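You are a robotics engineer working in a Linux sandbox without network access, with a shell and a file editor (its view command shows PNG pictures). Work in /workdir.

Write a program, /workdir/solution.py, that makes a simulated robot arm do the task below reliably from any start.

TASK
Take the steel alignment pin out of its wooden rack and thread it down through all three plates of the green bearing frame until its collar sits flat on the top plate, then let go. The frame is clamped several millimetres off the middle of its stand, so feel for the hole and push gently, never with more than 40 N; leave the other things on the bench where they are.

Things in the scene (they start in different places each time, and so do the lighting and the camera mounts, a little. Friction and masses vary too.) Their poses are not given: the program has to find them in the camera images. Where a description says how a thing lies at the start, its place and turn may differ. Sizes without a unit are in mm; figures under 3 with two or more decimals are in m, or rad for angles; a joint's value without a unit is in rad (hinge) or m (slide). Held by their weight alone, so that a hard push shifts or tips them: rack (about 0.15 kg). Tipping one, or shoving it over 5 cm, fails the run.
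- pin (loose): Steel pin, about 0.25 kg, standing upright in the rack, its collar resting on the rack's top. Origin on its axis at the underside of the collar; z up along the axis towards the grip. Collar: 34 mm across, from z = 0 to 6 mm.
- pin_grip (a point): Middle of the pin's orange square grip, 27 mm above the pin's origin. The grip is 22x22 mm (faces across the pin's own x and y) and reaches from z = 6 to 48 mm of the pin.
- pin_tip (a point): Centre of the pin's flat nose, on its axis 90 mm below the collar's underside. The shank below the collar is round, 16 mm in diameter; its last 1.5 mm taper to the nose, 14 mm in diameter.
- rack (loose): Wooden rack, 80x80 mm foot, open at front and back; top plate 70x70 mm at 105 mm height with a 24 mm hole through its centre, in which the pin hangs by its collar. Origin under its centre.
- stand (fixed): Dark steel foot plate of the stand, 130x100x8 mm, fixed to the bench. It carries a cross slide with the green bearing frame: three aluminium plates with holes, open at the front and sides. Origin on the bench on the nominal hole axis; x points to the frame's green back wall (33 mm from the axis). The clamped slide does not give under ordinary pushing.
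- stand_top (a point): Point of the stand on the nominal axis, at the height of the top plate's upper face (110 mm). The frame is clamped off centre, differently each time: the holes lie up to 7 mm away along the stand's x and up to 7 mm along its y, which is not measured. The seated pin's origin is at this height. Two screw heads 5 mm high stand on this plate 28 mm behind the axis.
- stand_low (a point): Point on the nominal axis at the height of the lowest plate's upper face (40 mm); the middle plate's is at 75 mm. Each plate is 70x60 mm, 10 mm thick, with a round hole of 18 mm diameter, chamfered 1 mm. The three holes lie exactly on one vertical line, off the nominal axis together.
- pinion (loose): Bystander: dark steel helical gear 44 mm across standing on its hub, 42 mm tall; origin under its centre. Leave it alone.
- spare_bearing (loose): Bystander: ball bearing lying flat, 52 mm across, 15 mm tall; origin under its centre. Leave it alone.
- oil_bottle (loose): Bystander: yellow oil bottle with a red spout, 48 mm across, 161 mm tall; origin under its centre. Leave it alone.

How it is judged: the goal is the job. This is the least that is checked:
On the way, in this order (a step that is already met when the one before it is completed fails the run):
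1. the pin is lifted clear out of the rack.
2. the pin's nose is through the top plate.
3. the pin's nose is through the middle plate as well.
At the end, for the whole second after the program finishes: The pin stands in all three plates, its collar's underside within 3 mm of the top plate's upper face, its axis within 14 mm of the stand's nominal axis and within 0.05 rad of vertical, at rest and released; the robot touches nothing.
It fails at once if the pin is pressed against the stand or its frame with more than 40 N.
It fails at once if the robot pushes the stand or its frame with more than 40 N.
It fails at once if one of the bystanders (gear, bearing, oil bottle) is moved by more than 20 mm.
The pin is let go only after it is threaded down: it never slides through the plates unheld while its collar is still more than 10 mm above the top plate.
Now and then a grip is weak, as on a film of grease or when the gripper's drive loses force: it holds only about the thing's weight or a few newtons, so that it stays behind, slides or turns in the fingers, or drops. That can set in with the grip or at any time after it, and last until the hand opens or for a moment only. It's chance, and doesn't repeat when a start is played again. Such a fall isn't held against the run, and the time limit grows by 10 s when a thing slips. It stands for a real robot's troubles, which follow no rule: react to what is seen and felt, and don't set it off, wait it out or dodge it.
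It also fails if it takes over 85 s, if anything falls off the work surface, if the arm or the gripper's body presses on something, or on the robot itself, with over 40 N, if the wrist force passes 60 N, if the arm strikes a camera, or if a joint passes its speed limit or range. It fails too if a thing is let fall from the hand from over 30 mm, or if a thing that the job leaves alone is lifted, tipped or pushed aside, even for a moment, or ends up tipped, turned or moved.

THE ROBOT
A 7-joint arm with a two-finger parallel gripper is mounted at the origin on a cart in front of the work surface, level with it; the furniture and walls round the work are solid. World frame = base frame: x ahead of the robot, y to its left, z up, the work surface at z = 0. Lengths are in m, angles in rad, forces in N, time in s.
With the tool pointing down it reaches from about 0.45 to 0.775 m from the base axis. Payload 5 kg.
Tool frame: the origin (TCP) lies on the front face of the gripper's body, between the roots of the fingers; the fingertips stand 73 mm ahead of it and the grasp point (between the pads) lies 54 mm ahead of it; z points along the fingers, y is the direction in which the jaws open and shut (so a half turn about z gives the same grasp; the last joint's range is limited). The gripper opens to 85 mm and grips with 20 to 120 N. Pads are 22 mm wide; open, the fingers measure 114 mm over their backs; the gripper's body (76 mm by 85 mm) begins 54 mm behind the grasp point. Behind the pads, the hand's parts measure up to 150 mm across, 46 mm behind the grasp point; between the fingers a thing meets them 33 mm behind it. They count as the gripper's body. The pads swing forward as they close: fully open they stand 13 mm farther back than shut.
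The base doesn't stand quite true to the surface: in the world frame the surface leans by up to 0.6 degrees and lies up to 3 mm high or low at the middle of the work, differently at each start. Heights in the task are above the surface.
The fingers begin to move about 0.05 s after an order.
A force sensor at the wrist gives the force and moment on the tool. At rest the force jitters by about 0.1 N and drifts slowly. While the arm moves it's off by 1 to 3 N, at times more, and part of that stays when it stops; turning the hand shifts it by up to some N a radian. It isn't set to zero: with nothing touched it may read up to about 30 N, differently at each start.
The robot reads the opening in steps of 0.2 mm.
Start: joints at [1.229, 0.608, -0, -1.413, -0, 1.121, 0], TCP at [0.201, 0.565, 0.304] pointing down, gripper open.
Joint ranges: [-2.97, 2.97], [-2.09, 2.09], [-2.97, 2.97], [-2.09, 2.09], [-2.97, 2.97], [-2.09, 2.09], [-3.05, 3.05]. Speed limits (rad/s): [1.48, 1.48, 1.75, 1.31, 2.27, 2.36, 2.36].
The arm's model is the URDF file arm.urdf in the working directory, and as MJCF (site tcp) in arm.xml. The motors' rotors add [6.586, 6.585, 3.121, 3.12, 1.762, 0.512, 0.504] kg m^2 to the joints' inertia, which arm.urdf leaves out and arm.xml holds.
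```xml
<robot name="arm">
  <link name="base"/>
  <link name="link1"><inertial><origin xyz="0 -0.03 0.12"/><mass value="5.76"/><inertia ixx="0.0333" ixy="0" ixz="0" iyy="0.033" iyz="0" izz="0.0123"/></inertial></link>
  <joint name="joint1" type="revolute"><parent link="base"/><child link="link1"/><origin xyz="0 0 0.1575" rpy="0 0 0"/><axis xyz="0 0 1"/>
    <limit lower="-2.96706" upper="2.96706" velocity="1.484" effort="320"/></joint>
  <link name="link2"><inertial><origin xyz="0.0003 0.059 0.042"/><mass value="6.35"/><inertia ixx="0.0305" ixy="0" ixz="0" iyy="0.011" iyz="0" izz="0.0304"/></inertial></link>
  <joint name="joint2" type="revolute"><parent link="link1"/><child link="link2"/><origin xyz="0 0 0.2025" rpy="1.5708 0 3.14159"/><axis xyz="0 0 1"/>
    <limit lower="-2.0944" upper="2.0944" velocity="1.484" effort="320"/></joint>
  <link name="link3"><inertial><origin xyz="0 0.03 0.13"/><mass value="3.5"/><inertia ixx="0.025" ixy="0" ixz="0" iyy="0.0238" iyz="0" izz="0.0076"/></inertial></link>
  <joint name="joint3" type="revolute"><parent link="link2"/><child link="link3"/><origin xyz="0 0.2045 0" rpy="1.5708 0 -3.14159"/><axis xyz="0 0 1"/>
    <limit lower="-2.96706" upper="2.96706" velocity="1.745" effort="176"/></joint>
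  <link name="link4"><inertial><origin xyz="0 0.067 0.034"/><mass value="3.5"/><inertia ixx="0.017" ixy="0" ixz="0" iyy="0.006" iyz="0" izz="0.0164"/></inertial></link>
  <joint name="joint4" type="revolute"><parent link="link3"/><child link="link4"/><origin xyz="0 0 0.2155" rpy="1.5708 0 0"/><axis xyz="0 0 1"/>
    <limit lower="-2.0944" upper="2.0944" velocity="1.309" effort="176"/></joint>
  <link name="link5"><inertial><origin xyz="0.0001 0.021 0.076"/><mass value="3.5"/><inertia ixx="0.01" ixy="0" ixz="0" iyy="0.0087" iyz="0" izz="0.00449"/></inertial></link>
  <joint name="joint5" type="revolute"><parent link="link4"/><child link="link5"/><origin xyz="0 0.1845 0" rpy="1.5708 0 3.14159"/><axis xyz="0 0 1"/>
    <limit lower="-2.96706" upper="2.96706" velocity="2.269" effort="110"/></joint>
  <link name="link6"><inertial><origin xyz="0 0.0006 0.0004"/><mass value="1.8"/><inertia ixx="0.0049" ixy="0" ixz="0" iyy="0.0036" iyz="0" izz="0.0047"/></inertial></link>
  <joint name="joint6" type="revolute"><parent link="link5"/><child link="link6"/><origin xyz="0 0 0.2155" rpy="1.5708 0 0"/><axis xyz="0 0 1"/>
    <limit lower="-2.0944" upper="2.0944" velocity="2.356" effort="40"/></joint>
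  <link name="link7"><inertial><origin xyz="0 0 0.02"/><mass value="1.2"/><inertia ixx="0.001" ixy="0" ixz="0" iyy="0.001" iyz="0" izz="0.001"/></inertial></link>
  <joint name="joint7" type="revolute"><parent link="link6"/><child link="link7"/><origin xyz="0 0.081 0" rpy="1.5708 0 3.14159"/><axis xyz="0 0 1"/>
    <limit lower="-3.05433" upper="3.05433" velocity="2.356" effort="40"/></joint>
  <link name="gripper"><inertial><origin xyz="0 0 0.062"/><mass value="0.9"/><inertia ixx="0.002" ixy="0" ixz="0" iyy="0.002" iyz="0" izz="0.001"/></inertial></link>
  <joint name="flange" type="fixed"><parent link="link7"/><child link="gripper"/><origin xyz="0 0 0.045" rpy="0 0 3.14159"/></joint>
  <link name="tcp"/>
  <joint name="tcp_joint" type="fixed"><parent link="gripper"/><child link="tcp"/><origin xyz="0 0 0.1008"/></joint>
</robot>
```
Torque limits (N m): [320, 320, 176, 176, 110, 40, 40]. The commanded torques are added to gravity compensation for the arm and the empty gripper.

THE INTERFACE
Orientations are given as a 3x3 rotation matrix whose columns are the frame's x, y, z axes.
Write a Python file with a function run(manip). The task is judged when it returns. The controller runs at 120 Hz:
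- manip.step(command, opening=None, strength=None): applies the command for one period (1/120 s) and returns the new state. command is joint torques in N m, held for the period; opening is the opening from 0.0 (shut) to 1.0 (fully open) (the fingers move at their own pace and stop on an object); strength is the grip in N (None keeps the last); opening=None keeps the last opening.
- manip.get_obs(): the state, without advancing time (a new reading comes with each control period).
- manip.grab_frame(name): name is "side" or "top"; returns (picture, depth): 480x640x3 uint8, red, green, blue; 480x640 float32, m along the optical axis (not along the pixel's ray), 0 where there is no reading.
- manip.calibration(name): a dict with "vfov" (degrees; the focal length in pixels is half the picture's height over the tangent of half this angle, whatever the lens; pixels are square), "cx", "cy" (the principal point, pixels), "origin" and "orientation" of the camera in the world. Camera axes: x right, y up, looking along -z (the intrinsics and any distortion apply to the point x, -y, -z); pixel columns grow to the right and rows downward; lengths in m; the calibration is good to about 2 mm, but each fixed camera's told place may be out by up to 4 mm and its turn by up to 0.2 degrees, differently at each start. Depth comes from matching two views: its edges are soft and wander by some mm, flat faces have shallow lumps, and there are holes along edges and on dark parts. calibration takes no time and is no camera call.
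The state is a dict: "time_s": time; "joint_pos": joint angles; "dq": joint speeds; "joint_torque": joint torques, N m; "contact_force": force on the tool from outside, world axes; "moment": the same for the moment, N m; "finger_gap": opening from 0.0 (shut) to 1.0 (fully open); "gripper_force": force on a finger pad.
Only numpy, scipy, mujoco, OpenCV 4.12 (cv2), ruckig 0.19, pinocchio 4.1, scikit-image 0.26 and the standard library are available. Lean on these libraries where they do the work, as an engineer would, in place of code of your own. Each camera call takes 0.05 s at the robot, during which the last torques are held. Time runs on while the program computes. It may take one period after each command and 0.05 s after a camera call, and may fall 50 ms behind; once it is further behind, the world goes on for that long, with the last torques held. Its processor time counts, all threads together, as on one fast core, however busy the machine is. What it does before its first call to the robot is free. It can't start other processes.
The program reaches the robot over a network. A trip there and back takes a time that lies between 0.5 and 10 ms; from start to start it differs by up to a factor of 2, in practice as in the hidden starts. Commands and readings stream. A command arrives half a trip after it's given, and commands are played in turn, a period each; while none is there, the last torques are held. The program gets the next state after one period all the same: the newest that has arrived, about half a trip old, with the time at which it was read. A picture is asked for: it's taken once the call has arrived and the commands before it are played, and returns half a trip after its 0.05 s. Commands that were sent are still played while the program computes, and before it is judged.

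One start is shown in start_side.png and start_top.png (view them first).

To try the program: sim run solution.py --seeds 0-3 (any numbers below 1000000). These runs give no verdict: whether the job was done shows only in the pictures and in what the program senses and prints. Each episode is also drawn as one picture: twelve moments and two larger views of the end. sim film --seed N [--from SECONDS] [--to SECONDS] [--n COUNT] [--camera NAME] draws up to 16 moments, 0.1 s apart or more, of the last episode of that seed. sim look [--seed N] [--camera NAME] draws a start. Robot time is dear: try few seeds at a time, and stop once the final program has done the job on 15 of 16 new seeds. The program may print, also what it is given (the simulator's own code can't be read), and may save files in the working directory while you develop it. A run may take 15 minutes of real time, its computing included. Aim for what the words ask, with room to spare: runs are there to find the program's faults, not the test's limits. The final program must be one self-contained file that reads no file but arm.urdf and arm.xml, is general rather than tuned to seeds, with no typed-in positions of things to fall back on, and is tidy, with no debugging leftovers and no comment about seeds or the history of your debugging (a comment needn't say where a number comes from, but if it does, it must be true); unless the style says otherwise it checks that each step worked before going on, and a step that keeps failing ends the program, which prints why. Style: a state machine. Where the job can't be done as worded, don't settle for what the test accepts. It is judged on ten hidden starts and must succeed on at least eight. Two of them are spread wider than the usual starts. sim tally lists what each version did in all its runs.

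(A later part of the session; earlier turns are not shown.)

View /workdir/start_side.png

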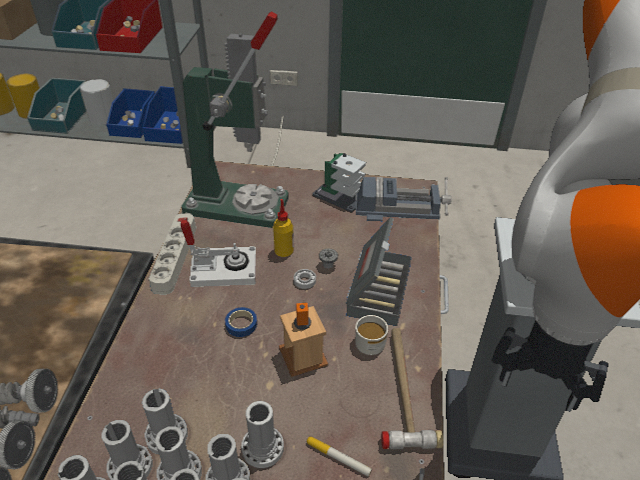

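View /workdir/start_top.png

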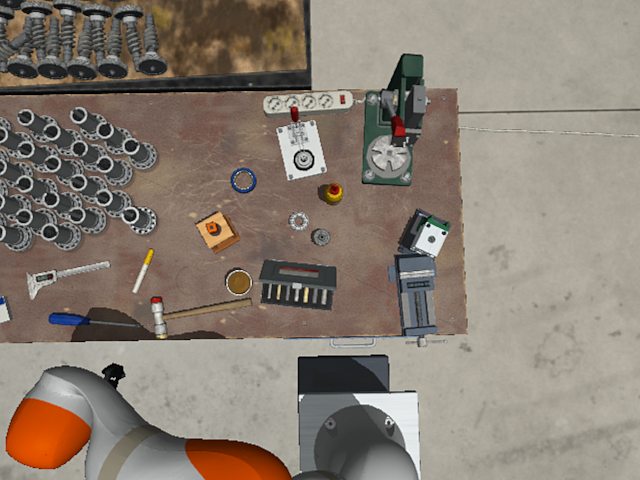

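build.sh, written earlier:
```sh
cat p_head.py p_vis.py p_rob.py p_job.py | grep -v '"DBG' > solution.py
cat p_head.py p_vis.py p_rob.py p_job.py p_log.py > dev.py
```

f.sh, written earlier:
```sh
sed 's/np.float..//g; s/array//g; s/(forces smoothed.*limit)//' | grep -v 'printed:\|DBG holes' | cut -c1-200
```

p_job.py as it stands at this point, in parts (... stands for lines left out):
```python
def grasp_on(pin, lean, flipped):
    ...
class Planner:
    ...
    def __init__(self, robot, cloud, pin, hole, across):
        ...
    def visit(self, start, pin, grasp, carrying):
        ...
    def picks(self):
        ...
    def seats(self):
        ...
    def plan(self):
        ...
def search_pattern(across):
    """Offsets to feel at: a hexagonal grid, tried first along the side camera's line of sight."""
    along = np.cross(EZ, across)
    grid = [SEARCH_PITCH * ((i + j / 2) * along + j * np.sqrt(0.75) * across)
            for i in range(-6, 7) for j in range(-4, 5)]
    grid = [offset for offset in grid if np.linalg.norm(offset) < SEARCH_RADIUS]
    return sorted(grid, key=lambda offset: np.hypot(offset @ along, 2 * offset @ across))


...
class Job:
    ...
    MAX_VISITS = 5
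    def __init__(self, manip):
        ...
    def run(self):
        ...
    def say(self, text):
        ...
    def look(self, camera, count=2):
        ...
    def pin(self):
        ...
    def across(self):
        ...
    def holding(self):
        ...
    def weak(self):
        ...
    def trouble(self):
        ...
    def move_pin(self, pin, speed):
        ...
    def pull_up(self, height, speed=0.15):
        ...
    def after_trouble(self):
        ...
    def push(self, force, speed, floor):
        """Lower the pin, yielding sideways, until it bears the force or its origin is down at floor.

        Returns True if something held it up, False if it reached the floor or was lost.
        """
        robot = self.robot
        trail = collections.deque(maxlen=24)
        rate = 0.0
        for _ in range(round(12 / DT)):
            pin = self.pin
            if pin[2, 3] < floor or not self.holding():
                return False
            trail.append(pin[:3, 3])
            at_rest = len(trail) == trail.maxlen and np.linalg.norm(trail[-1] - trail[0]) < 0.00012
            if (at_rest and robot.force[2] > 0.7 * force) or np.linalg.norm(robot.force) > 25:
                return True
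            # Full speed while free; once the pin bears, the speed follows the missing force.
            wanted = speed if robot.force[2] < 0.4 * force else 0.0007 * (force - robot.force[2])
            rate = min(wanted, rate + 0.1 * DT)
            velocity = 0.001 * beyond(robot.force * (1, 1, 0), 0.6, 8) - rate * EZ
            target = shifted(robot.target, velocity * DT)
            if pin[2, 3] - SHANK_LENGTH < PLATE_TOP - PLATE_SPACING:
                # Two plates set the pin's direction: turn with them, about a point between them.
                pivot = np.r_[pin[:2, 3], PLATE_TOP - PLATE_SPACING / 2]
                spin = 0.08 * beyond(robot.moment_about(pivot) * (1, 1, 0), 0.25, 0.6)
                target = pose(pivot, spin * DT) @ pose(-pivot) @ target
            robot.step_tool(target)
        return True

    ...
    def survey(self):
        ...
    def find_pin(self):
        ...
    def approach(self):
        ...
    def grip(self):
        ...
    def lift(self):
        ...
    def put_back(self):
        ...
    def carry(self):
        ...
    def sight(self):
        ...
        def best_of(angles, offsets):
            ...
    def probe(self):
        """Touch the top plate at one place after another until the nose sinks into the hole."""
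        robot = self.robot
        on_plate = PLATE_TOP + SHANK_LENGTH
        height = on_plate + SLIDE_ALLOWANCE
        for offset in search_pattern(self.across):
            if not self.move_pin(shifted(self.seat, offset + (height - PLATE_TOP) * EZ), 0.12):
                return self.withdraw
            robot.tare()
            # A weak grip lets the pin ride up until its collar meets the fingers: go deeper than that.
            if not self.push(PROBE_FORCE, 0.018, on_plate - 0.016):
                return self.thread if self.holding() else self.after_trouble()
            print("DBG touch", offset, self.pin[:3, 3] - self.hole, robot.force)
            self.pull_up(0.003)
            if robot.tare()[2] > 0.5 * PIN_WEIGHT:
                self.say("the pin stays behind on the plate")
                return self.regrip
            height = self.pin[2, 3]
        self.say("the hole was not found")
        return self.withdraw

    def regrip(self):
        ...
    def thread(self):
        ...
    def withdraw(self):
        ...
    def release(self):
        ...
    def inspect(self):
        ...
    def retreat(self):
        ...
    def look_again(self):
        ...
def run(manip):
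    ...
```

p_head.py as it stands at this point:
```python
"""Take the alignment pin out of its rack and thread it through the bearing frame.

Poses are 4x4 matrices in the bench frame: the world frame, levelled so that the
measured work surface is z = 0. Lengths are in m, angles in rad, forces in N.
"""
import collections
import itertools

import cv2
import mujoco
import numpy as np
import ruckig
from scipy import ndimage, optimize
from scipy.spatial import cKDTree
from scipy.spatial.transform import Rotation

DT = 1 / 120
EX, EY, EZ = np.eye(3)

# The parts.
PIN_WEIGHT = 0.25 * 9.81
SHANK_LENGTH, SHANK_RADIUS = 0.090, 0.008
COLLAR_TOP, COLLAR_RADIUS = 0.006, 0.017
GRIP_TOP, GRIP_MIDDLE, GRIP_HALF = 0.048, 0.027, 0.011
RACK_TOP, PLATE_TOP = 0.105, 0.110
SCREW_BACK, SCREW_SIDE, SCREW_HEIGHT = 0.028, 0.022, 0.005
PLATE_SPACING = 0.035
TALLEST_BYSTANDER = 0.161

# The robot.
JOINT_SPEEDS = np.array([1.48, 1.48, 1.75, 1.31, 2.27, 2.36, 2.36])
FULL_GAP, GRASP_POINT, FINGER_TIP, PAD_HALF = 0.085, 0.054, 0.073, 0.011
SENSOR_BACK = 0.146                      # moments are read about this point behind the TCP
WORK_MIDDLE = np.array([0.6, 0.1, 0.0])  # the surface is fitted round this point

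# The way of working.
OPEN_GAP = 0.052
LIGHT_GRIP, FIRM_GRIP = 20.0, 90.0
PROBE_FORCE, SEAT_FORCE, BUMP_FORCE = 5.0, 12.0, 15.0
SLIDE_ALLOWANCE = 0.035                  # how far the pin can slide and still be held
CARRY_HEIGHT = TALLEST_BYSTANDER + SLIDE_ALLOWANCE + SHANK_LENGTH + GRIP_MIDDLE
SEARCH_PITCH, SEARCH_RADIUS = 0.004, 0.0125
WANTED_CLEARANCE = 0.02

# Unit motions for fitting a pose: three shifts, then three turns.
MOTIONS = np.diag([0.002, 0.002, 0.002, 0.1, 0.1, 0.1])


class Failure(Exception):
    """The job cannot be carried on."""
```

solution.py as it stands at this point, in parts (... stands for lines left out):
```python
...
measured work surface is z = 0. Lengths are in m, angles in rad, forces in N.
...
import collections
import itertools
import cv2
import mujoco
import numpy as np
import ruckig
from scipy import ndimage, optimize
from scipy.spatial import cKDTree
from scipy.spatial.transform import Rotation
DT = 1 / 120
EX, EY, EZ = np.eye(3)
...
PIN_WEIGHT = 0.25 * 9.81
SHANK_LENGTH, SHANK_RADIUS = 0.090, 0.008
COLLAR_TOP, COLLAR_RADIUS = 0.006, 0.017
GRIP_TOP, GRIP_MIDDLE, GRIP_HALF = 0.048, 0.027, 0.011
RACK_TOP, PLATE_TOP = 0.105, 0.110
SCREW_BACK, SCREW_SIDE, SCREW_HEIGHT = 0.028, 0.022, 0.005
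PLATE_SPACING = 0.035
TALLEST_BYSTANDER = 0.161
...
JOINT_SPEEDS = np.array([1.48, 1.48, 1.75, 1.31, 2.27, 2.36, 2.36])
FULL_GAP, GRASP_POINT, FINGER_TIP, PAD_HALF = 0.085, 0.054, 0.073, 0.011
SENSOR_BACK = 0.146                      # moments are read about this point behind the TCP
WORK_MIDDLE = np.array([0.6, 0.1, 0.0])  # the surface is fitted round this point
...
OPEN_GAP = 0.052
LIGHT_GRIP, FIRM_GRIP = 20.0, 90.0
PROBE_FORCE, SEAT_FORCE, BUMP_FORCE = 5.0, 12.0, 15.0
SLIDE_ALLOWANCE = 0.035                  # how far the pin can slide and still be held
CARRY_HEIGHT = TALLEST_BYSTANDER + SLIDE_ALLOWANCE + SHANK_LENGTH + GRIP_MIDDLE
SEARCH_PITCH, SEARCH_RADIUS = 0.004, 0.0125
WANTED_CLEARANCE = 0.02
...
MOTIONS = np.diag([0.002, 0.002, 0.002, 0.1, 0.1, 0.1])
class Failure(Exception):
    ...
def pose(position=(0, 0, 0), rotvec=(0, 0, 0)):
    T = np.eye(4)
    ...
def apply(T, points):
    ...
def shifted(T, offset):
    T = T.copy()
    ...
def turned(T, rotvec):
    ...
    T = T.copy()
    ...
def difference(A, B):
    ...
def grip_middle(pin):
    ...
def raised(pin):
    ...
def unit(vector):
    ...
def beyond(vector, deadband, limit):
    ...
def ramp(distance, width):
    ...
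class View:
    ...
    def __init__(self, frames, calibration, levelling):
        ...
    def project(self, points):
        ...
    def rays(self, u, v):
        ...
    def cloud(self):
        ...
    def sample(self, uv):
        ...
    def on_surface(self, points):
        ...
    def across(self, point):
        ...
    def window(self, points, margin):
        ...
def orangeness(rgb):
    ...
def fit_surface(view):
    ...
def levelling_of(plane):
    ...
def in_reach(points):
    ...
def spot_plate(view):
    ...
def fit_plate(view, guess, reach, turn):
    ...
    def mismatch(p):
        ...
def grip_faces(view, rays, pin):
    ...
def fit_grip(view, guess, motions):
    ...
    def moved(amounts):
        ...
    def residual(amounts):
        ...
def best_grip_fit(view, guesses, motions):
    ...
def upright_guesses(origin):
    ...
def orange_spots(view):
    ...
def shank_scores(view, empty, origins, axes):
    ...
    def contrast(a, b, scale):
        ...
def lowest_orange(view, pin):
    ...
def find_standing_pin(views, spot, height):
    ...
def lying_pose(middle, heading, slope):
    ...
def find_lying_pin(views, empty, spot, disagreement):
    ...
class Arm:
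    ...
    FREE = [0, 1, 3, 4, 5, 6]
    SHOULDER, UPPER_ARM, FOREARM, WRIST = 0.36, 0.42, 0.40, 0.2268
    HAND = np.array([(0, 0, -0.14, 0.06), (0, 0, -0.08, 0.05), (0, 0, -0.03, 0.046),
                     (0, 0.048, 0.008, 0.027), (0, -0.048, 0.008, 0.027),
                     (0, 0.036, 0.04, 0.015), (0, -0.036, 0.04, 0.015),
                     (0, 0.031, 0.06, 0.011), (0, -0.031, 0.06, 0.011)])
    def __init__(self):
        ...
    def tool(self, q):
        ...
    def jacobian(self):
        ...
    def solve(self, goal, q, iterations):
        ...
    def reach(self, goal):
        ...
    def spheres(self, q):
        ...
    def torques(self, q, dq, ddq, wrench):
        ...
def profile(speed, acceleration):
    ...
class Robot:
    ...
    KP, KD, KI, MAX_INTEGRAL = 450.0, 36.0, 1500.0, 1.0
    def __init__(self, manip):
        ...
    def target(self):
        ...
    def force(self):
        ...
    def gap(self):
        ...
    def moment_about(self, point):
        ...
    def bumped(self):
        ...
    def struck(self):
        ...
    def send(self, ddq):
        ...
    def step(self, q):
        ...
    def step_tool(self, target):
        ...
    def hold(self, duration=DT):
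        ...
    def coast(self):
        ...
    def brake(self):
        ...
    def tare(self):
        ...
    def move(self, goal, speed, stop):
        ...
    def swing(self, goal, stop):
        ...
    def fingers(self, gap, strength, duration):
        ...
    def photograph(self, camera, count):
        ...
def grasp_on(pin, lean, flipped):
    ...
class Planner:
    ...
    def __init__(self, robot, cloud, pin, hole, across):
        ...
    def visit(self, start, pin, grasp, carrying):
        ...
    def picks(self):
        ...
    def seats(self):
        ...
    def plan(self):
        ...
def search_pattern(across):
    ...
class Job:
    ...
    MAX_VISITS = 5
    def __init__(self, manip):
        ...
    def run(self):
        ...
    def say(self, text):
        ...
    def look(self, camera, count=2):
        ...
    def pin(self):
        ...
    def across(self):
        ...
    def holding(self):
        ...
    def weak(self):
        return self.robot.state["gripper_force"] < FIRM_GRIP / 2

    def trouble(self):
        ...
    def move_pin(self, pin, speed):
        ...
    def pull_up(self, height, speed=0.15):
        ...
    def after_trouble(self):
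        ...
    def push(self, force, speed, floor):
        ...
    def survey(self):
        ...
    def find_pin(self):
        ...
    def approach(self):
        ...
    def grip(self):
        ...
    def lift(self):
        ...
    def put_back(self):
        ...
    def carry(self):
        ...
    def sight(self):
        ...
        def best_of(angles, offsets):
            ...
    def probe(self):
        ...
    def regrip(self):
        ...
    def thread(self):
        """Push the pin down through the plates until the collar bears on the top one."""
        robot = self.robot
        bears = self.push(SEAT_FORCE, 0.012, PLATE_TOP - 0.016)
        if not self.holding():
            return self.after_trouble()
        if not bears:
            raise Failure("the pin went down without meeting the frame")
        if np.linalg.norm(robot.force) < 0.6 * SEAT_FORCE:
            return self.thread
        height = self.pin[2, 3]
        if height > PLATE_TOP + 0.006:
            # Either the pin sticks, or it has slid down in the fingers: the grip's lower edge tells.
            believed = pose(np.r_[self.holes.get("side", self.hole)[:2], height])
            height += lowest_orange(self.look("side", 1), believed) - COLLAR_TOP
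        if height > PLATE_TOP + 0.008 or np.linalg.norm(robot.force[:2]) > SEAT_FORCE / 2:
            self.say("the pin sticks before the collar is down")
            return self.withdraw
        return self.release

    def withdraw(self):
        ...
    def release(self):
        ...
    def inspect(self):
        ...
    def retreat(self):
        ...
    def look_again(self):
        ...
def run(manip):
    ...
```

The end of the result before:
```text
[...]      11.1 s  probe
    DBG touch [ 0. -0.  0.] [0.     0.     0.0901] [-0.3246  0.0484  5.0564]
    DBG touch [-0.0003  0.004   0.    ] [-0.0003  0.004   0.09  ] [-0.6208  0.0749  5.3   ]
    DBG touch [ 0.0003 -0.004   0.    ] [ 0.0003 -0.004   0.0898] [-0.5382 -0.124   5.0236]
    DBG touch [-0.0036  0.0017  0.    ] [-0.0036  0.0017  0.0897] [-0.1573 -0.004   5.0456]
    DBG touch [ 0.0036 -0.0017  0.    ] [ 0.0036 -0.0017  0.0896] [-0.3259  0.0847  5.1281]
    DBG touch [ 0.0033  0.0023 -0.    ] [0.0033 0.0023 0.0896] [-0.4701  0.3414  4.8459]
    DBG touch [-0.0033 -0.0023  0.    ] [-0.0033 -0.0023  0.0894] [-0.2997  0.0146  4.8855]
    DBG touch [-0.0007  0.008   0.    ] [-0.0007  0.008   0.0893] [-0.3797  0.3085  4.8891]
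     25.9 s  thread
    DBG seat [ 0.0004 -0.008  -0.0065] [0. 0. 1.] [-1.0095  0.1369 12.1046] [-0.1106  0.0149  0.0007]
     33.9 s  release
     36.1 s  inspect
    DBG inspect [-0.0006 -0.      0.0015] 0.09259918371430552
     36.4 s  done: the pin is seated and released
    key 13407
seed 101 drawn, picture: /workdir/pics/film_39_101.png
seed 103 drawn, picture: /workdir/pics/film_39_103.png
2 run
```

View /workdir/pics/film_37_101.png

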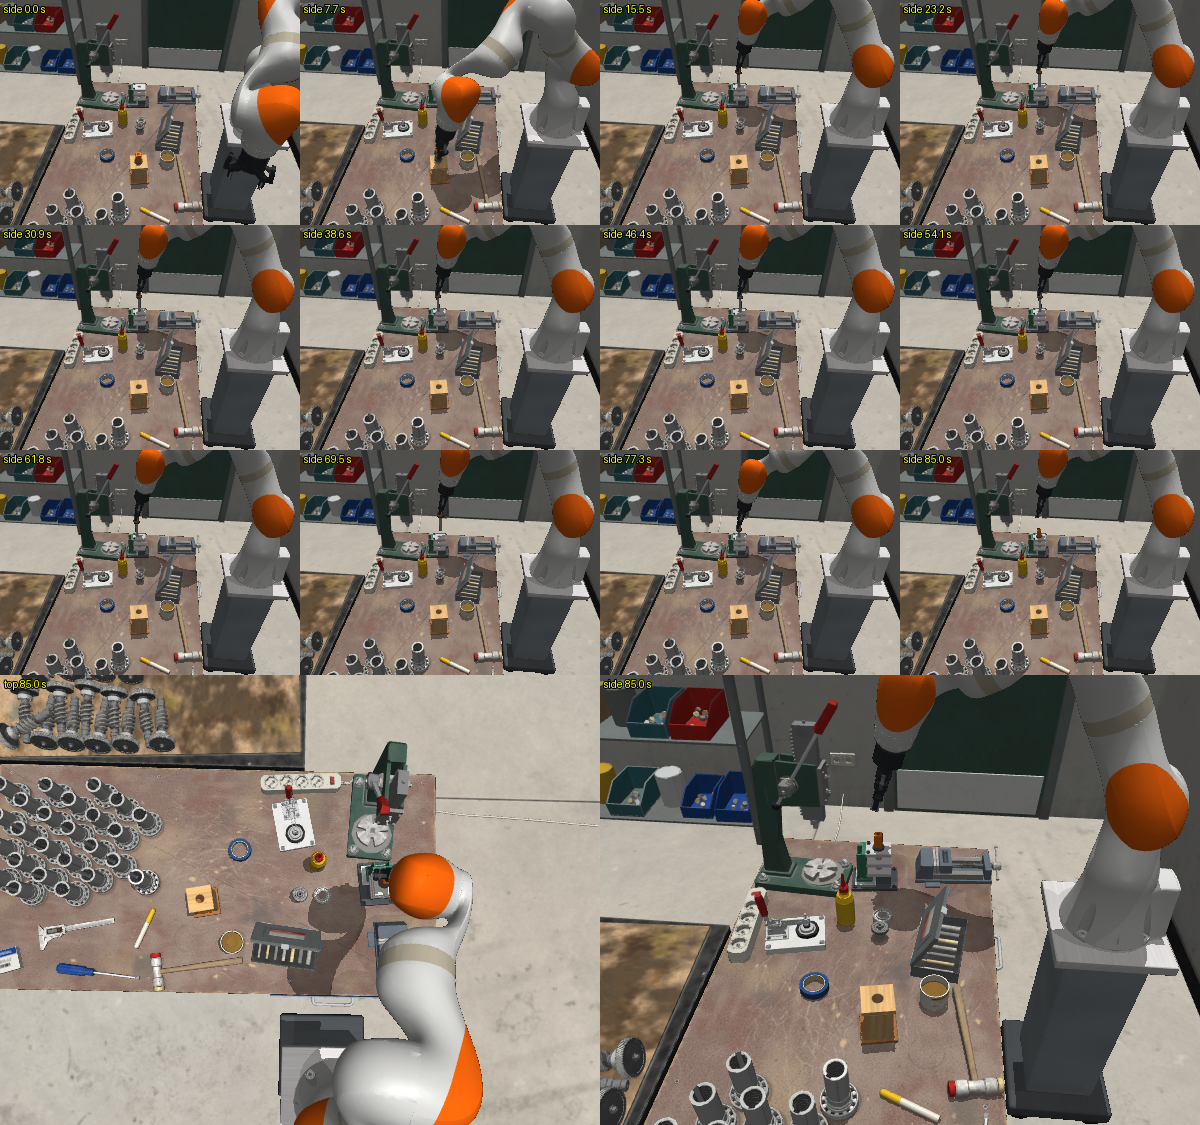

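```bash
cd /workdir; python3 - <<'E'
s=open('p_job.py').read()
def rep(a,b):
    global s
    assert a in s,a
    s=s.replace(a,b)
rep('''    # States.
''','''    def rub(self):
        """Slide the lightly pressed nose round a small loop. Returns True as soon as it gives way."""
        robot = self.robot
        phase = np.linspace(0, 1, round(1.5 / DT))
        radius = RUB_RADIUS * np.sin(np.pi / 2 * np.minimum(1, 5 * np.minimum(phase, 1 - phase))) ** 2
        loop = radius[:, None] * np.c_[np.cos(3 * np.pi * phase), np.sin(3 * np.pi * phase), 0 * phase]
        start = robot.target[2, 3]
        for stride in np.diff(loop, axis=0):
            velocity = (SIDE_GIVE * beyond(robot.force * (1, 1, 0), PROBE_FORCE, 15)
                        + PRESS_GIVE * (robot.force[2] - PROBE_FORCE) * EZ)
            robot.step_tool(shifted(robot.target, stride + velocity * DT))
            if start - robot.target[2, 3] > 0.0003 or not self.holding():
                return True
        return False

    def enter(self, floor):
        """Press and rub for as long as the nose works its way down. Returns True if it got to floor."""
        level = np.inf
        while self.push(PROBE_FORCE, 0.018, floor):
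            print("DBG stall", self.robot.state["time_s"], self.pin[:3, 3] - self.hole, self.robot.force)
            sunk, level = level - self.pin[2, 3], self.pin[2, 3]
            if sunk < 0.0002 or not self.rub():
                return False
        return True

    # States.
''')
rep("if not self.push(PROBE_FORCE, 0.018, on_plate - 0.016):","if self.enter(on_plate - 0.016):")
rep("else 0.0007 * (force","else PRESS_GIVE * (force");rep("0.001 * beyond(robot.force * (1, 1, 0), 0.6","SIDE_GIVE * beyond(robot.force * (1, 1, 0), 0.6")
rep("2 * offset @ across","2.5 * offset @ across")
rep('"""Touch the top plate at one place after another','"""Feel the top plate at one place after another')
open('p_job.py','w').write(s)
s=open('p_head.py').read()
rep("SEARCH_PITCH, SEARCH_RADIUS = 0.004, 0.0125","SEARCH_PITCH, SEARCH_RADIUS, RUB_RADIUS = 0.005, 0.0135, 0.0028")
rep("SLIDE_ALLOWANCE = 0.035 ","SIDE_GIVE, PRESS_GIVE = 0.001, 0.0007    # how fast the hand yields to a force, m/s per N\nSLIDE_ALLOWANCE = 0.035 ")
open('p_head.py','w').write(s)
E
sh build.sh; sim run dev.py --seeds 101,103,2 > a.log; sh f.sh < a.log | grep -v 'DBG \(spot\|plan\)'; python3 plot.py $(grep ' key' a.log | head -2| awk '{print $2":13:27"}')
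```

View /workdir/p.png

```text
seed 101: ran (28.88 s, 0.38 s of it while the program computed)
  peaks : {'wrist_N': 11.49, 'joint_speed': 0.45}
      0.0 s  survey
      0.7 s  find_pin
      1.7 s  approach
      6.0 s  grip
    DBG grip 0.020731440281030442 [-0.9998 -0.1163  3.7889] 87.83962726593018
      7.3 s  lift
    DBG lift 0.006 0.0 [ 0.3618 -0.1034 -3.0482] 87.95528411865234
      9.4 s  carry
     11.6 s  sight
    DBG sight 0.5995278 0.0014999999999999961 ((0.60932684), (0.055000000000000715), (0.005999999999999995)) -0.00010354455765326727
     12.0 s  probe
    DBG stall 15.3833 [-0.0002 -0.0001  0.0875] [-1.0936 -0.5113  4.9722]
     16.8 s  thread
    DBG seat [-0.0022 -0.0016 -0.0002] [0. 0. 1.] [ 1.0785 -0.1091 12.0702] [0.1017 0.0294 0.018 ]
     24.6 s  release
     26.9 s  inspect
    DBG inspect [-0.0014 -0.0002  0.0012] 0.14134797400350085
     27.1 s  done: the pin is seated and released
    key 82394
seed 103: ran (36.66 s, 0.38 s of it while the program computed)
  peaks : {'wrist_N': 11.58, 'joint_speed': 0.45}
      0.0 s  survey
      0.7 s  find_pin
      0.9 s  approach
      5.7 s  grip
    DBG grip 0.02183922716627635 [ 0.284  -0.9806  0.1892] 6.202061399817467
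      7.0 s  the grip is weak
      7.0 s  put_back
      7.8 s  grip
    DBG grip 0.02088969555035129 [-0.8416 -0.0277  3.3902] 87.70076751708984
      9.1 s  lift
    DBG lift 0.006 0.0 [-0.0578 -0.0794 -2.0398] 87.92116284370422
     11.2 s  carry
     12.8 s  sight
    DBG sight 0.77783847 0.0014999999999999961 ((0.78001404), (-0.009999999999999329), (0.0005999999999999964)) -0.0014598311824563079
     13.2 s  probe
    DBG stall 16.05 [-0.      0.      0.0935] [-0.0765 -0.2089  4.7121]
    DBG touch [ 0. -0.  0.] [-0.      0.      0.0938] [0.1104 1.1825 5.4136]
    DBG stall 18.8333 [-0.0004  0.005   0.0936] [-0.2533  0.3374  4.0108]
    DBG touch [-0.0004  0.005   0.    ] [-0.0004  0.005   0.0938] [-0.0339  1.052   5.2151]
    DBG stall 21.7583 [ 0.0004 -0.005   0.0934] [-0.5391 -0.3046  5.1181]
    DBG stall 23.9583 [ 0.0014 -0.0071  0.0918] [-1.1708 -0.0693  4.9336]
     25.6 s  thread
    DBG seat [-0.0011 -0.008   0.0037] [0. 0. 1.] [ 1.1104 -0.1951 12.4883] [-0.1309  0.0484  0.0121]
     32.4 s  release
     34.7 s  inspect
    DBG inspect [-0.0012 -0.0001  0.0015] 0.09627261733327637
     34.9 s  done: the pin is seated and released
    key 13407
seed 2: ran (31.89 s, 0.34 s of it while the program computed)
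  peaks : {'wrist_N': 11.06, 'joint_speed': 0.45}
      0.0 s  survey
      0.7 s  find_pin
      0.9 s  approach
      5.3 s  grip
    DBG grip 0.02088969555035129 [-1.2907 -2.001   3.3796] 87.67061233520508
      6.6 s  lift
    DBG lift 0.004000000000000031 0.0 [ 0.1026  0.0478 -2.7221] 87.91713237762451
      8.7 s  carry
     10.8 s  sight
    DBG sight 0.85337716 -0.004800000000000002 ((0.8566513), (0.005000000000000671), (-0.004500000000000002)) 0.0015542819616440765
     11.1 s  probe
    DBG stall 14.1583 [-0.      0.      0.0906] [-0.4037  0.0352  4.873 ]
    DBG touch [ 0. -0.  0.] [-0.     0.     0.091] [-0.0887  1.4406  5.4315]
    DBG stall 16.9417 [-0.0005  0.005   0.0907] [-0.3275 -0.136   4.2579]
    DBG touch [-0.0005  0.005   0.    ] [-0.0005  0.005   0.091 ] [-0.078   1.41    5.3607]
     20.6 s  thread
    DBG seat [ 0.0001 -0.005   0.0009] [0. 0. 1.] [ 1.0387  0.251  12.8035] [0.0847 0.1164 0.0022]
     27.7 s  release
     29.9 s  inspect
    DBG inspect [-0.0013 -0.0001  0.0012] 0.04966549403034817
     30.1 s  done: the pin is seated and released
    key 43238
seed 2 drawn, picture: /workdir/pics/film_42_2.png
seed 101 drawn, picture: /workdir/pics/film_42_101.png
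seed 103 drawn, picture: /workdir/pics/film_42_103.png
3 run
```

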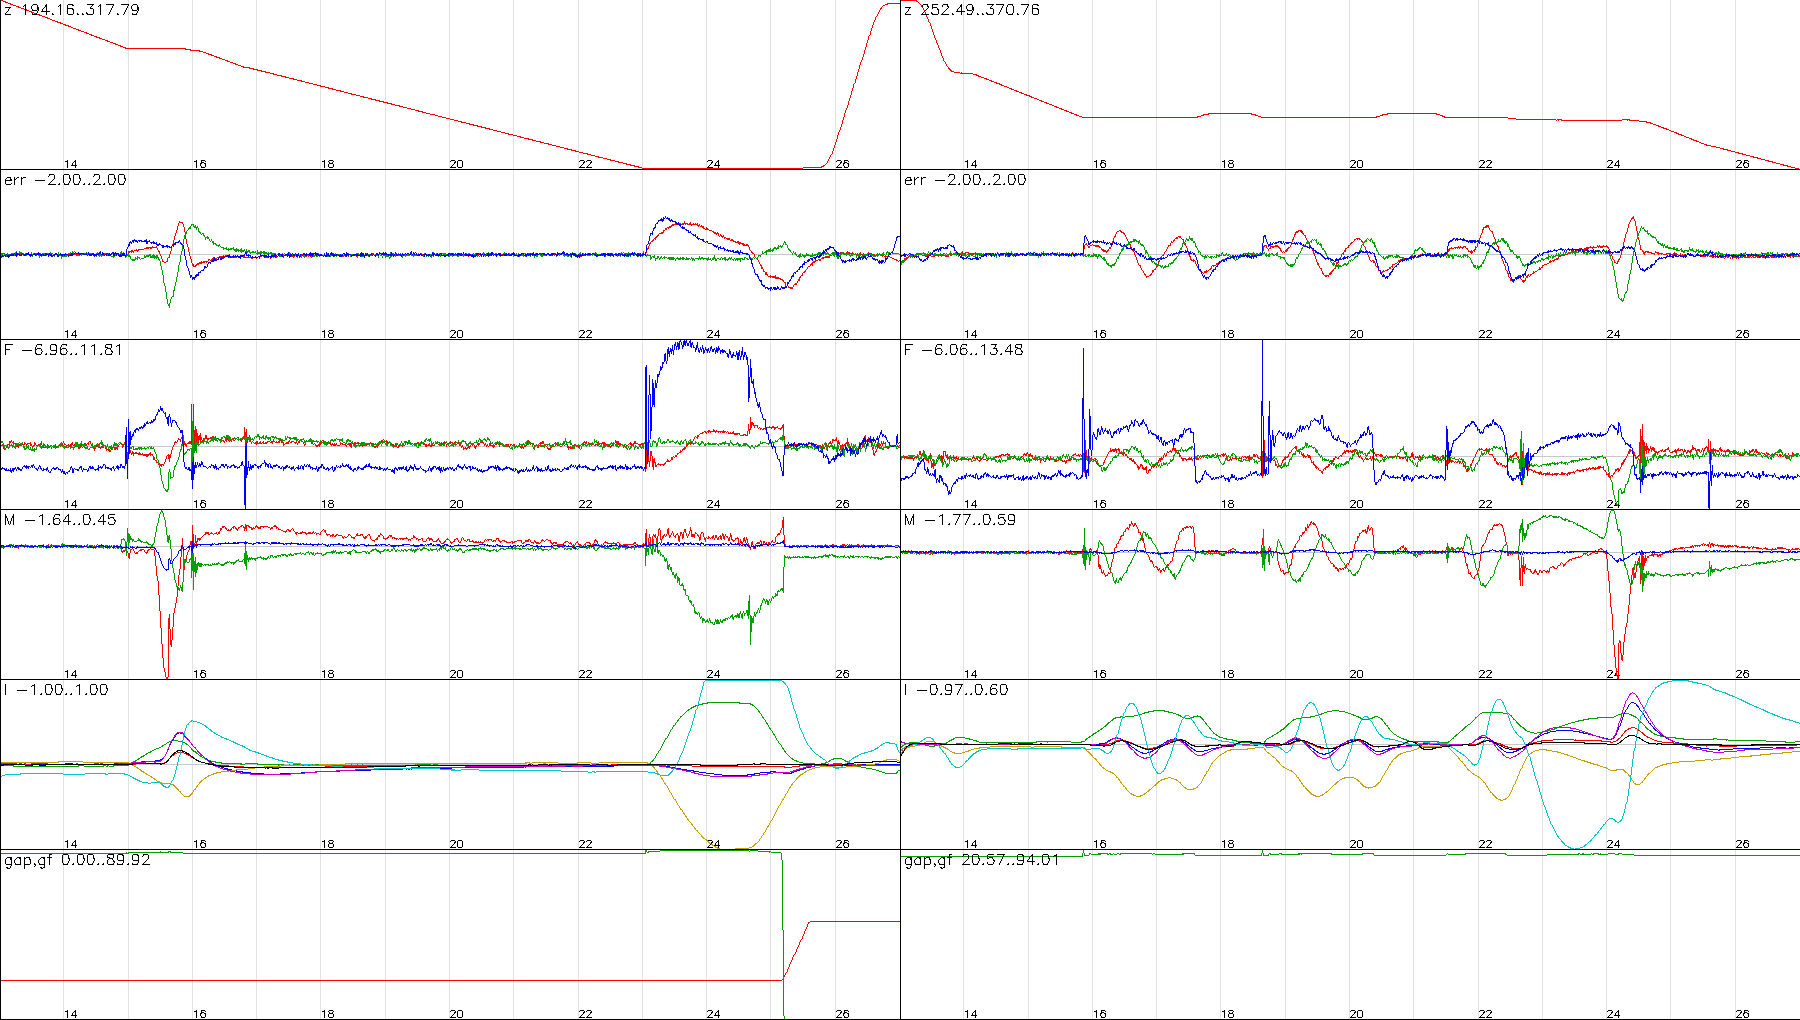

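```bash
cd /workdir; sed -i 's/on_plate - 0.016/on_plate - 0.019/; s/PLATE_TOP - 0.016/PLATE_TOP - 0.019/; s|< FIRM_GRIP / 2|< 0.7 * FIRM_GRIP|' p_job.py; sh build.sh; md5sum solution.py
cat > g.sh <<'E'
sh f.sh | grep -v ' s  \(survey\|find_pin\|approach\|grip\|lift\|carry\|sight\|probe\|thread\|release\|inspect\)$'
E
sim run solution.py --seeds 200-207 > a.log; sh g.sh < a.log
```

```text
2c8ae47874979960f1fd071c7ae5f619  solution.py
seed 200: ran (26.62 s, 0.23 s of it while the program computed)
  peaks : {'wrist_N': 10.85, 'joint_speed': 0.45}
     25.0 s  done: the pin is seated and released
seed 201: ran (27.57 s, 0.23 s of it while the program computed)
  peaks : {'wrist_N': 10.34, 'joint_speed': 0.45}
     26.0 s  done: the pin is seated and released
seed 202: ran (28.11 s, 0.33 s of it while the program computed)
  peaks : {'wrist_N': 10.9, 'joint_speed': 0.45}
     26.4 s  done: the pin is seated and released
seed 203: ran (31.57 s, 0.29 s of it while the program computed)
  peaks : {'wrist_N': 11.15, 'joint_speed': 0.45}
     30.0 s  done: the pin is seated and released
seed 204: ran (28.07 s, 0.19 s of it while the program computed)
  peaks : {'wrist_N': 11.21, 'joint_speed': 0.45}
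     26.5 s  done: the pin is seated and released
seed 205: ran (30.79 s, 0.21 s of it while the program computed)
  peaks : {'wrist_N': 11.08, 'joint_speed': 0.45}
     29.2 s  done: the pin is seated and released
seed 206: ran (27.91 s, 0.23 s of it while the program computed)
  peaks : {'wrist_N': 10.62, 'joint_speed': 0.45}
     26.3 s  done: the pin is seated and released
seed 207: ran (26.22 s, 0.21 s of it while the program computed)
  peaks : {'wrist_N': 10.93, 'joint_speed': 0.45}
     24.6 s  done: the pin is seated and released
seed 200 drawn, picture: /workdir/pics/film_50_200.png
seed 201 drawn, picture: /workdir/pics/film_50_201.png
seed 202 drawn, picture: /workdir/pics/film_50_202.png
seed 203 drawn, picture: /workdir/pics/film_50_203.png
seed 204 drawn, picture: /workdir/pics/film_50_204.png
seed 205 drawn, picture: /workdir/pics/film_50_205.png
seed 206 drawn, picture: /workdir/pics/film_50_206.png
seed 207 drawn, picture: /workdir/pics/film_50_207.png
8 run
```

```bash
cd /workdir; sim run solution.py --seeds 208-215 > b.log; sh g.sh < b.log | grep -v drawn; python3 - <<'E'
import cv2,glob,numpy as np
ims=[]
for s in range(200,216):
    im=cv2.imread(glob.glob(f'pics/film_*_{s}.png')[0])
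    a=cv2.resize(im[40:190,80:200],None,fx=2,fy=2);b=im[675+80:675+380,760:1000]
    x=np.hstack([a,b]);cv2.putText(x,str(s),(5,20),0,.6,(0,255,255),2);ims.append(x)
cv2.imwrite('r.png',np.vstack([np.hstack(ims[i:i+4]) for i in range(0,16,4)]))
E
sim tally
```

View /workdir/r.png

```text
seed 208: ran (28.0 s, 0.22 s of it while the program computed)
  peaks : {'wrist_N': 10.6, 'joint_speed': 0.45}
     26.4 s  done: the pin is seated and released
seed 209: ran (26.01 s, 0.23 s of it while the program computed)
  peaks : {'wrist_N': 10.93, 'joint_speed': 0.45}
     24.4 s  done: the pin is seated and released
seed 210: ran (27.4 s, 0.23 s of it while the program computed)
  peaks : {'wrist_N': 10.85, 'joint_speed': 0.45}
     25.8 s  done: the pin is seated and released
seed 211: ran (29.39 s, 0.2 s of it while the program computed)
  peaks : {'wrist_N': 11.19, 'joint_speed': 0.45}
     27.8 s  done: the pin is seated and released
seed 212: ran (32.1 s, 0.24 s of it while the program computed)
  peaks : {'wrist_N': 8.96, 'joint_speed': 0.45}
     25.8 s  the pin is not seen seated
     25.8 s  retreat
     29.3 s  look_again
     30.5 s  done: the pin is seated and released
seed 213: ran (27.29 s, 0.23 s of it while the program computed)
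  peaks : {'wrist_N': 10.56, 'joint_speed': 0.45}
     25.7 s  done: the pin is seated and released
seed 214: ran (33.83 s, 0.28 s of it while the program computed)
  peaks : {'wrist_N': 11.32, 'joint_speed': 0.45}
     27.4 s  the pin is not seen seated
     27.4 s  retreat
     31.1 s  look_again
     32.2 s  done: the pin is seated and released
seed 215: ran (27.6 s, 0.23 s of it while the program computed)
  peaks : {'wrist_N': 11.28, 'joint_speed': 0.45}
     26.0 s  done: the pin is seated and released
8 run
versions 1-3: 11 runs
version 4, dev.py: 8 runs, on seeds 3-10; peak wrist force 12 N, highest fall 0 mm, largest shift of a thing to be left alone 0 mm
version 5, inj.py: 4 runs, on seeds 11-14; peak wrist force 7 N, highest fall 165 mm, largest shift of a thing to be left alone 13 mm
version 6, inj.py: 1 runs, on seeds 12; peak wrist force 10 N, highest fall 139 mm, largest shift of a thing to be left alone 7 mm
version 7, inj.py: 1 runs, on seeds 15; peak wrist force 11 N, highest fall 2 mm, largest shift of a thing to be left alone 0 mm
version 8, inj.py: 1 runs, on seeds 6; peak wrist force 12 N, highest fall 0 mm, largest shift of a thing to be left alone 0 mm
version 9, inj.py: 1 runs, on seeds 16; peak wrist force 5 N, highest fall 27 mm, largest shift of a thing to be left alone 0 mm
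version 10, inj.py: 1 runs, on seeds 10; peak wrist force 11 N, highest fall 0 mm, largest shift of a thing to be left alone 0 mm
version 11, inj.py: 1 runs, on seeds 17; peak wrist force 11 N, highest fall 10 mm, largest shift of a thing to be left alone 0 mm
version 12, solution.py: 8 runs, on seeds 100-107; peak wrist force 12 N, highest fall 0 mm, largest shift of a thing to be left alone 3 mm
version 13, dev.py: 2 runs, on seeds 101,103; peak wrist force 11 N, highest fall 0 mm, largest shift of a thing to be left alone 3 mm
version 14, dev.py: 3 runs, on seeds 2,101,103; peak wrist force 12 N, highest fall 0 mm, largest shift of a thing to be left alone 2 mm
version 15, solution.py as it stands: 16 runs, on seeds 200-215; peak wrist force 11 N, highest fall 0 mm, largest shift of a thing to be left alone 4 mm
```

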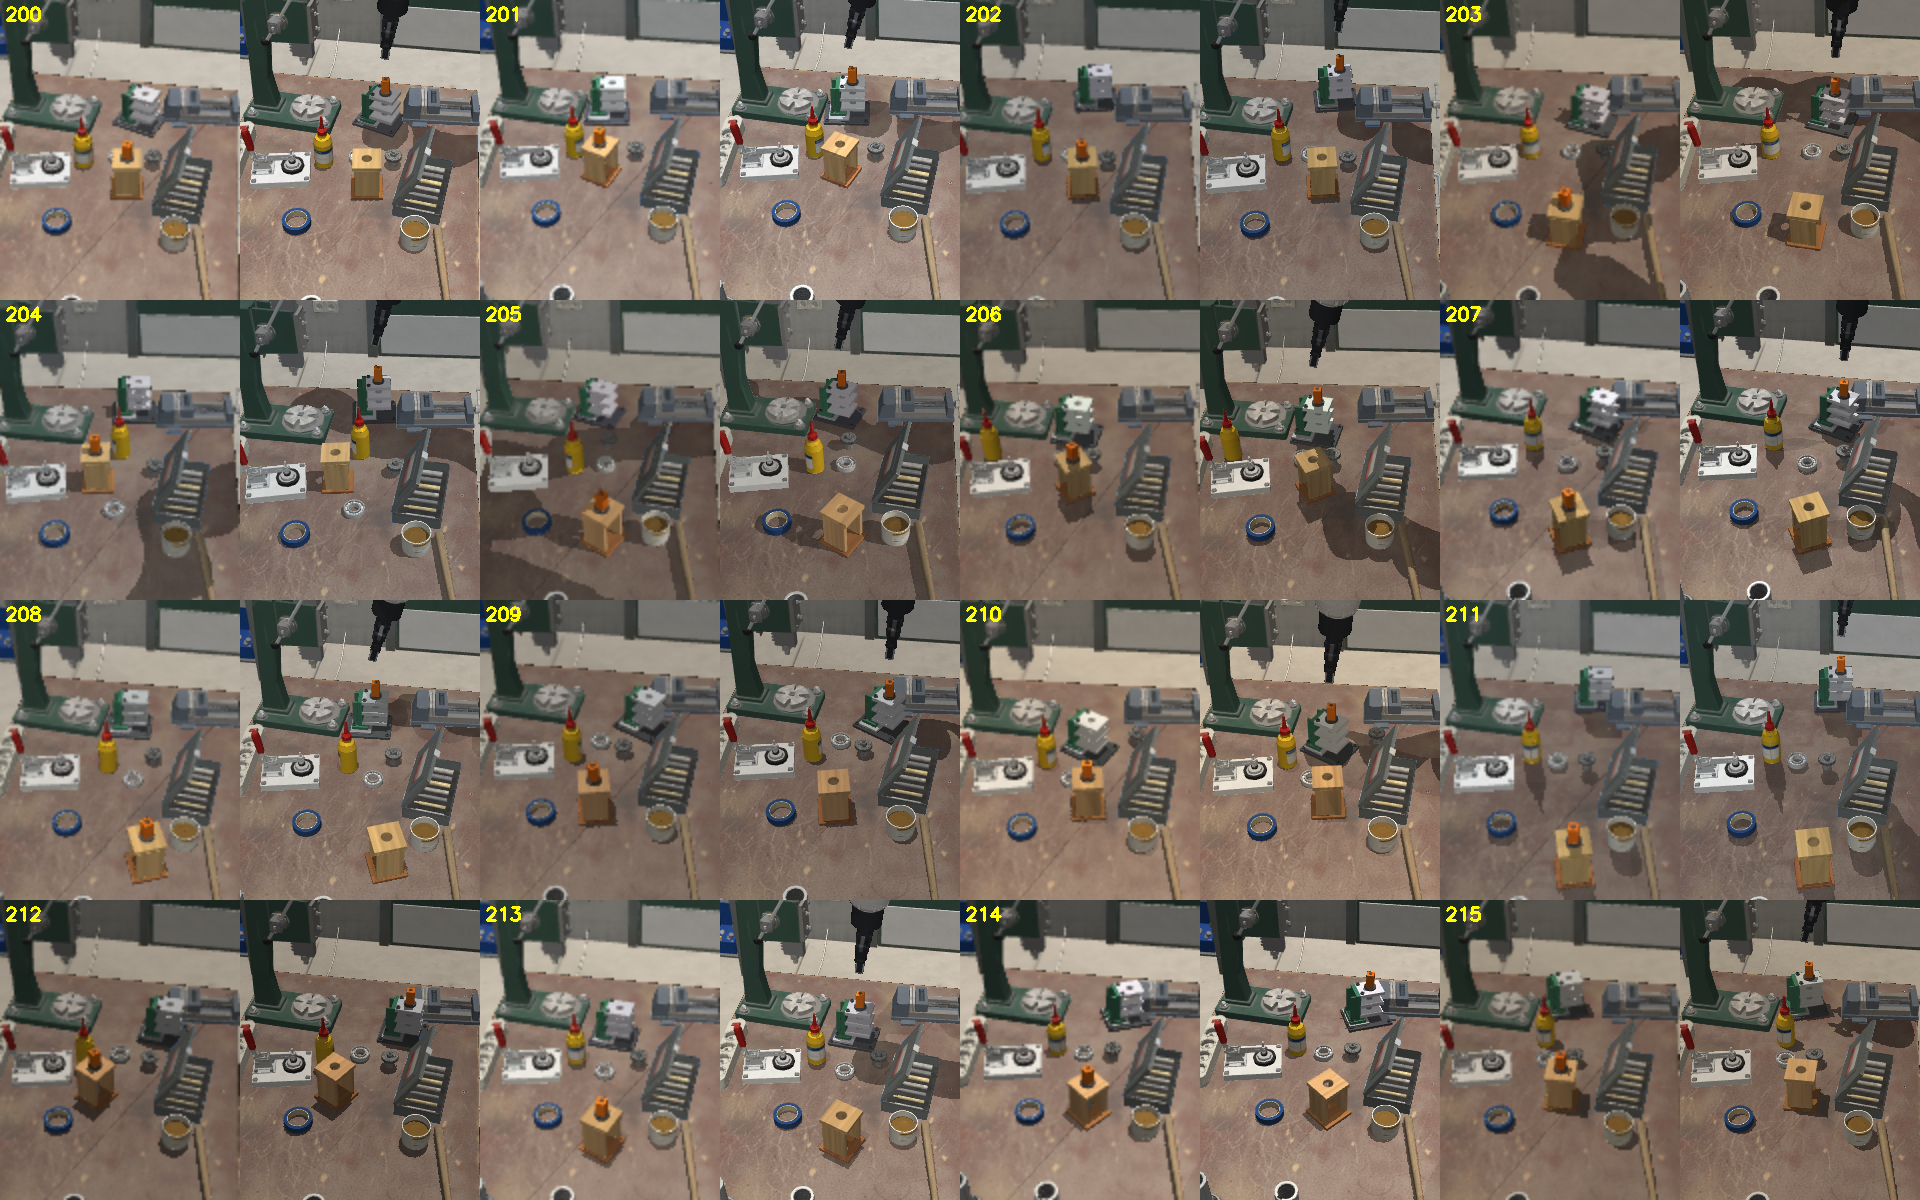

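```bash
cd /workdir; python3 - <<'E'
import pickle,cv2,numpy as np
d=pickle.load(open('data/l13407.pkl','rb'));F=[f[0].astype('f4') for n,i,f in d['F'] if n=='side']
a,b=np.mean(F[:3],0)[130:370,180:440],np.mean(F[-2:],0)[130:370,180:440]
cv2.imwrite('r.png',cv2.resize(np.clip(np.hstack([a,b,128+3*(b-a)]),0,255).astype('u1')[...,::-1],None,fx=2.4,fy=2.4))
E
mkdir -p dev; mv p_*.py t*.py v*.py cap.py e1.py fr.py plot.py inj.py dev.py *.sh *.log all_*.png z_*.png h.png p.png data dev/; md5sum solution.py; ls
```

View /workdir/r.png

```text
2c8ae47874979960f1fd071c7ae5f619  solution.py
arm.urdf
arm.xml
dev
pics
r.png
solution.py
start_side.png
start_top.png
```

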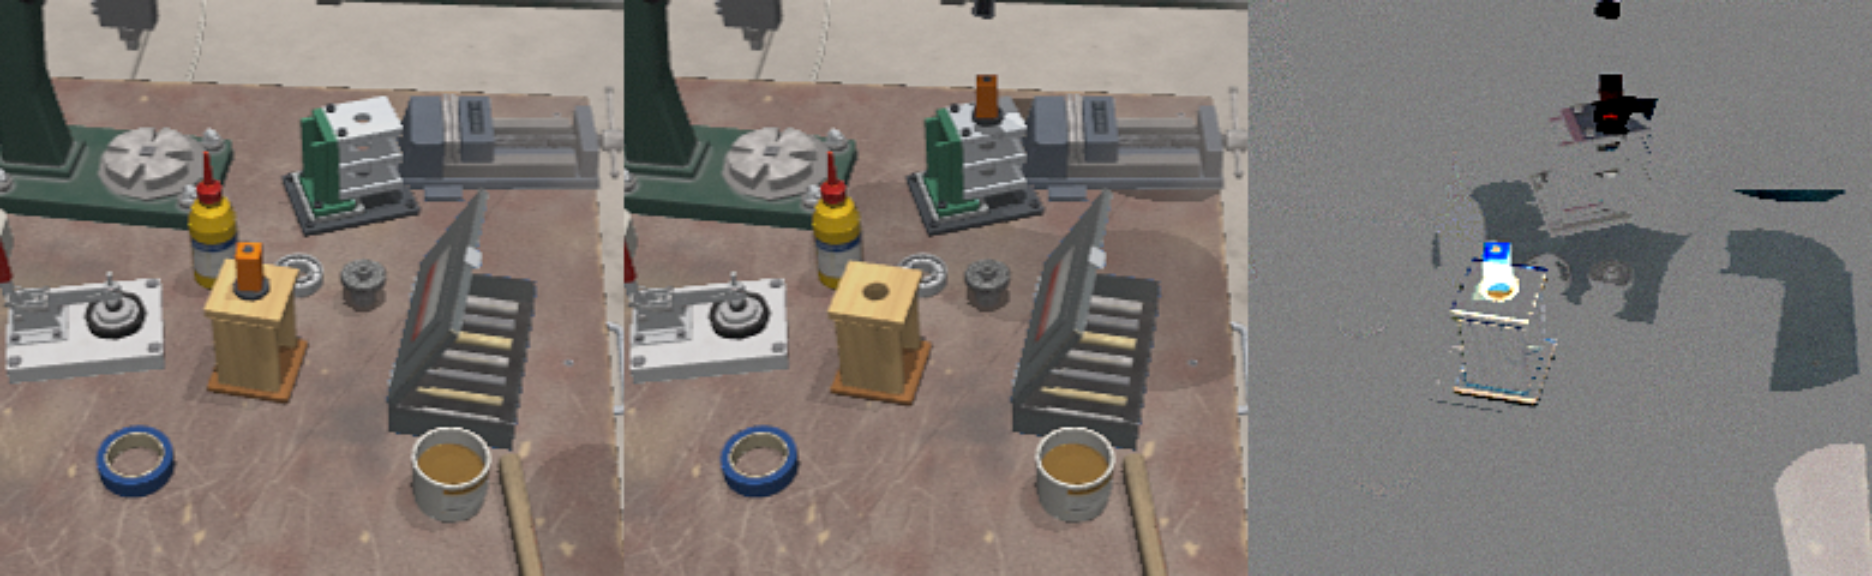

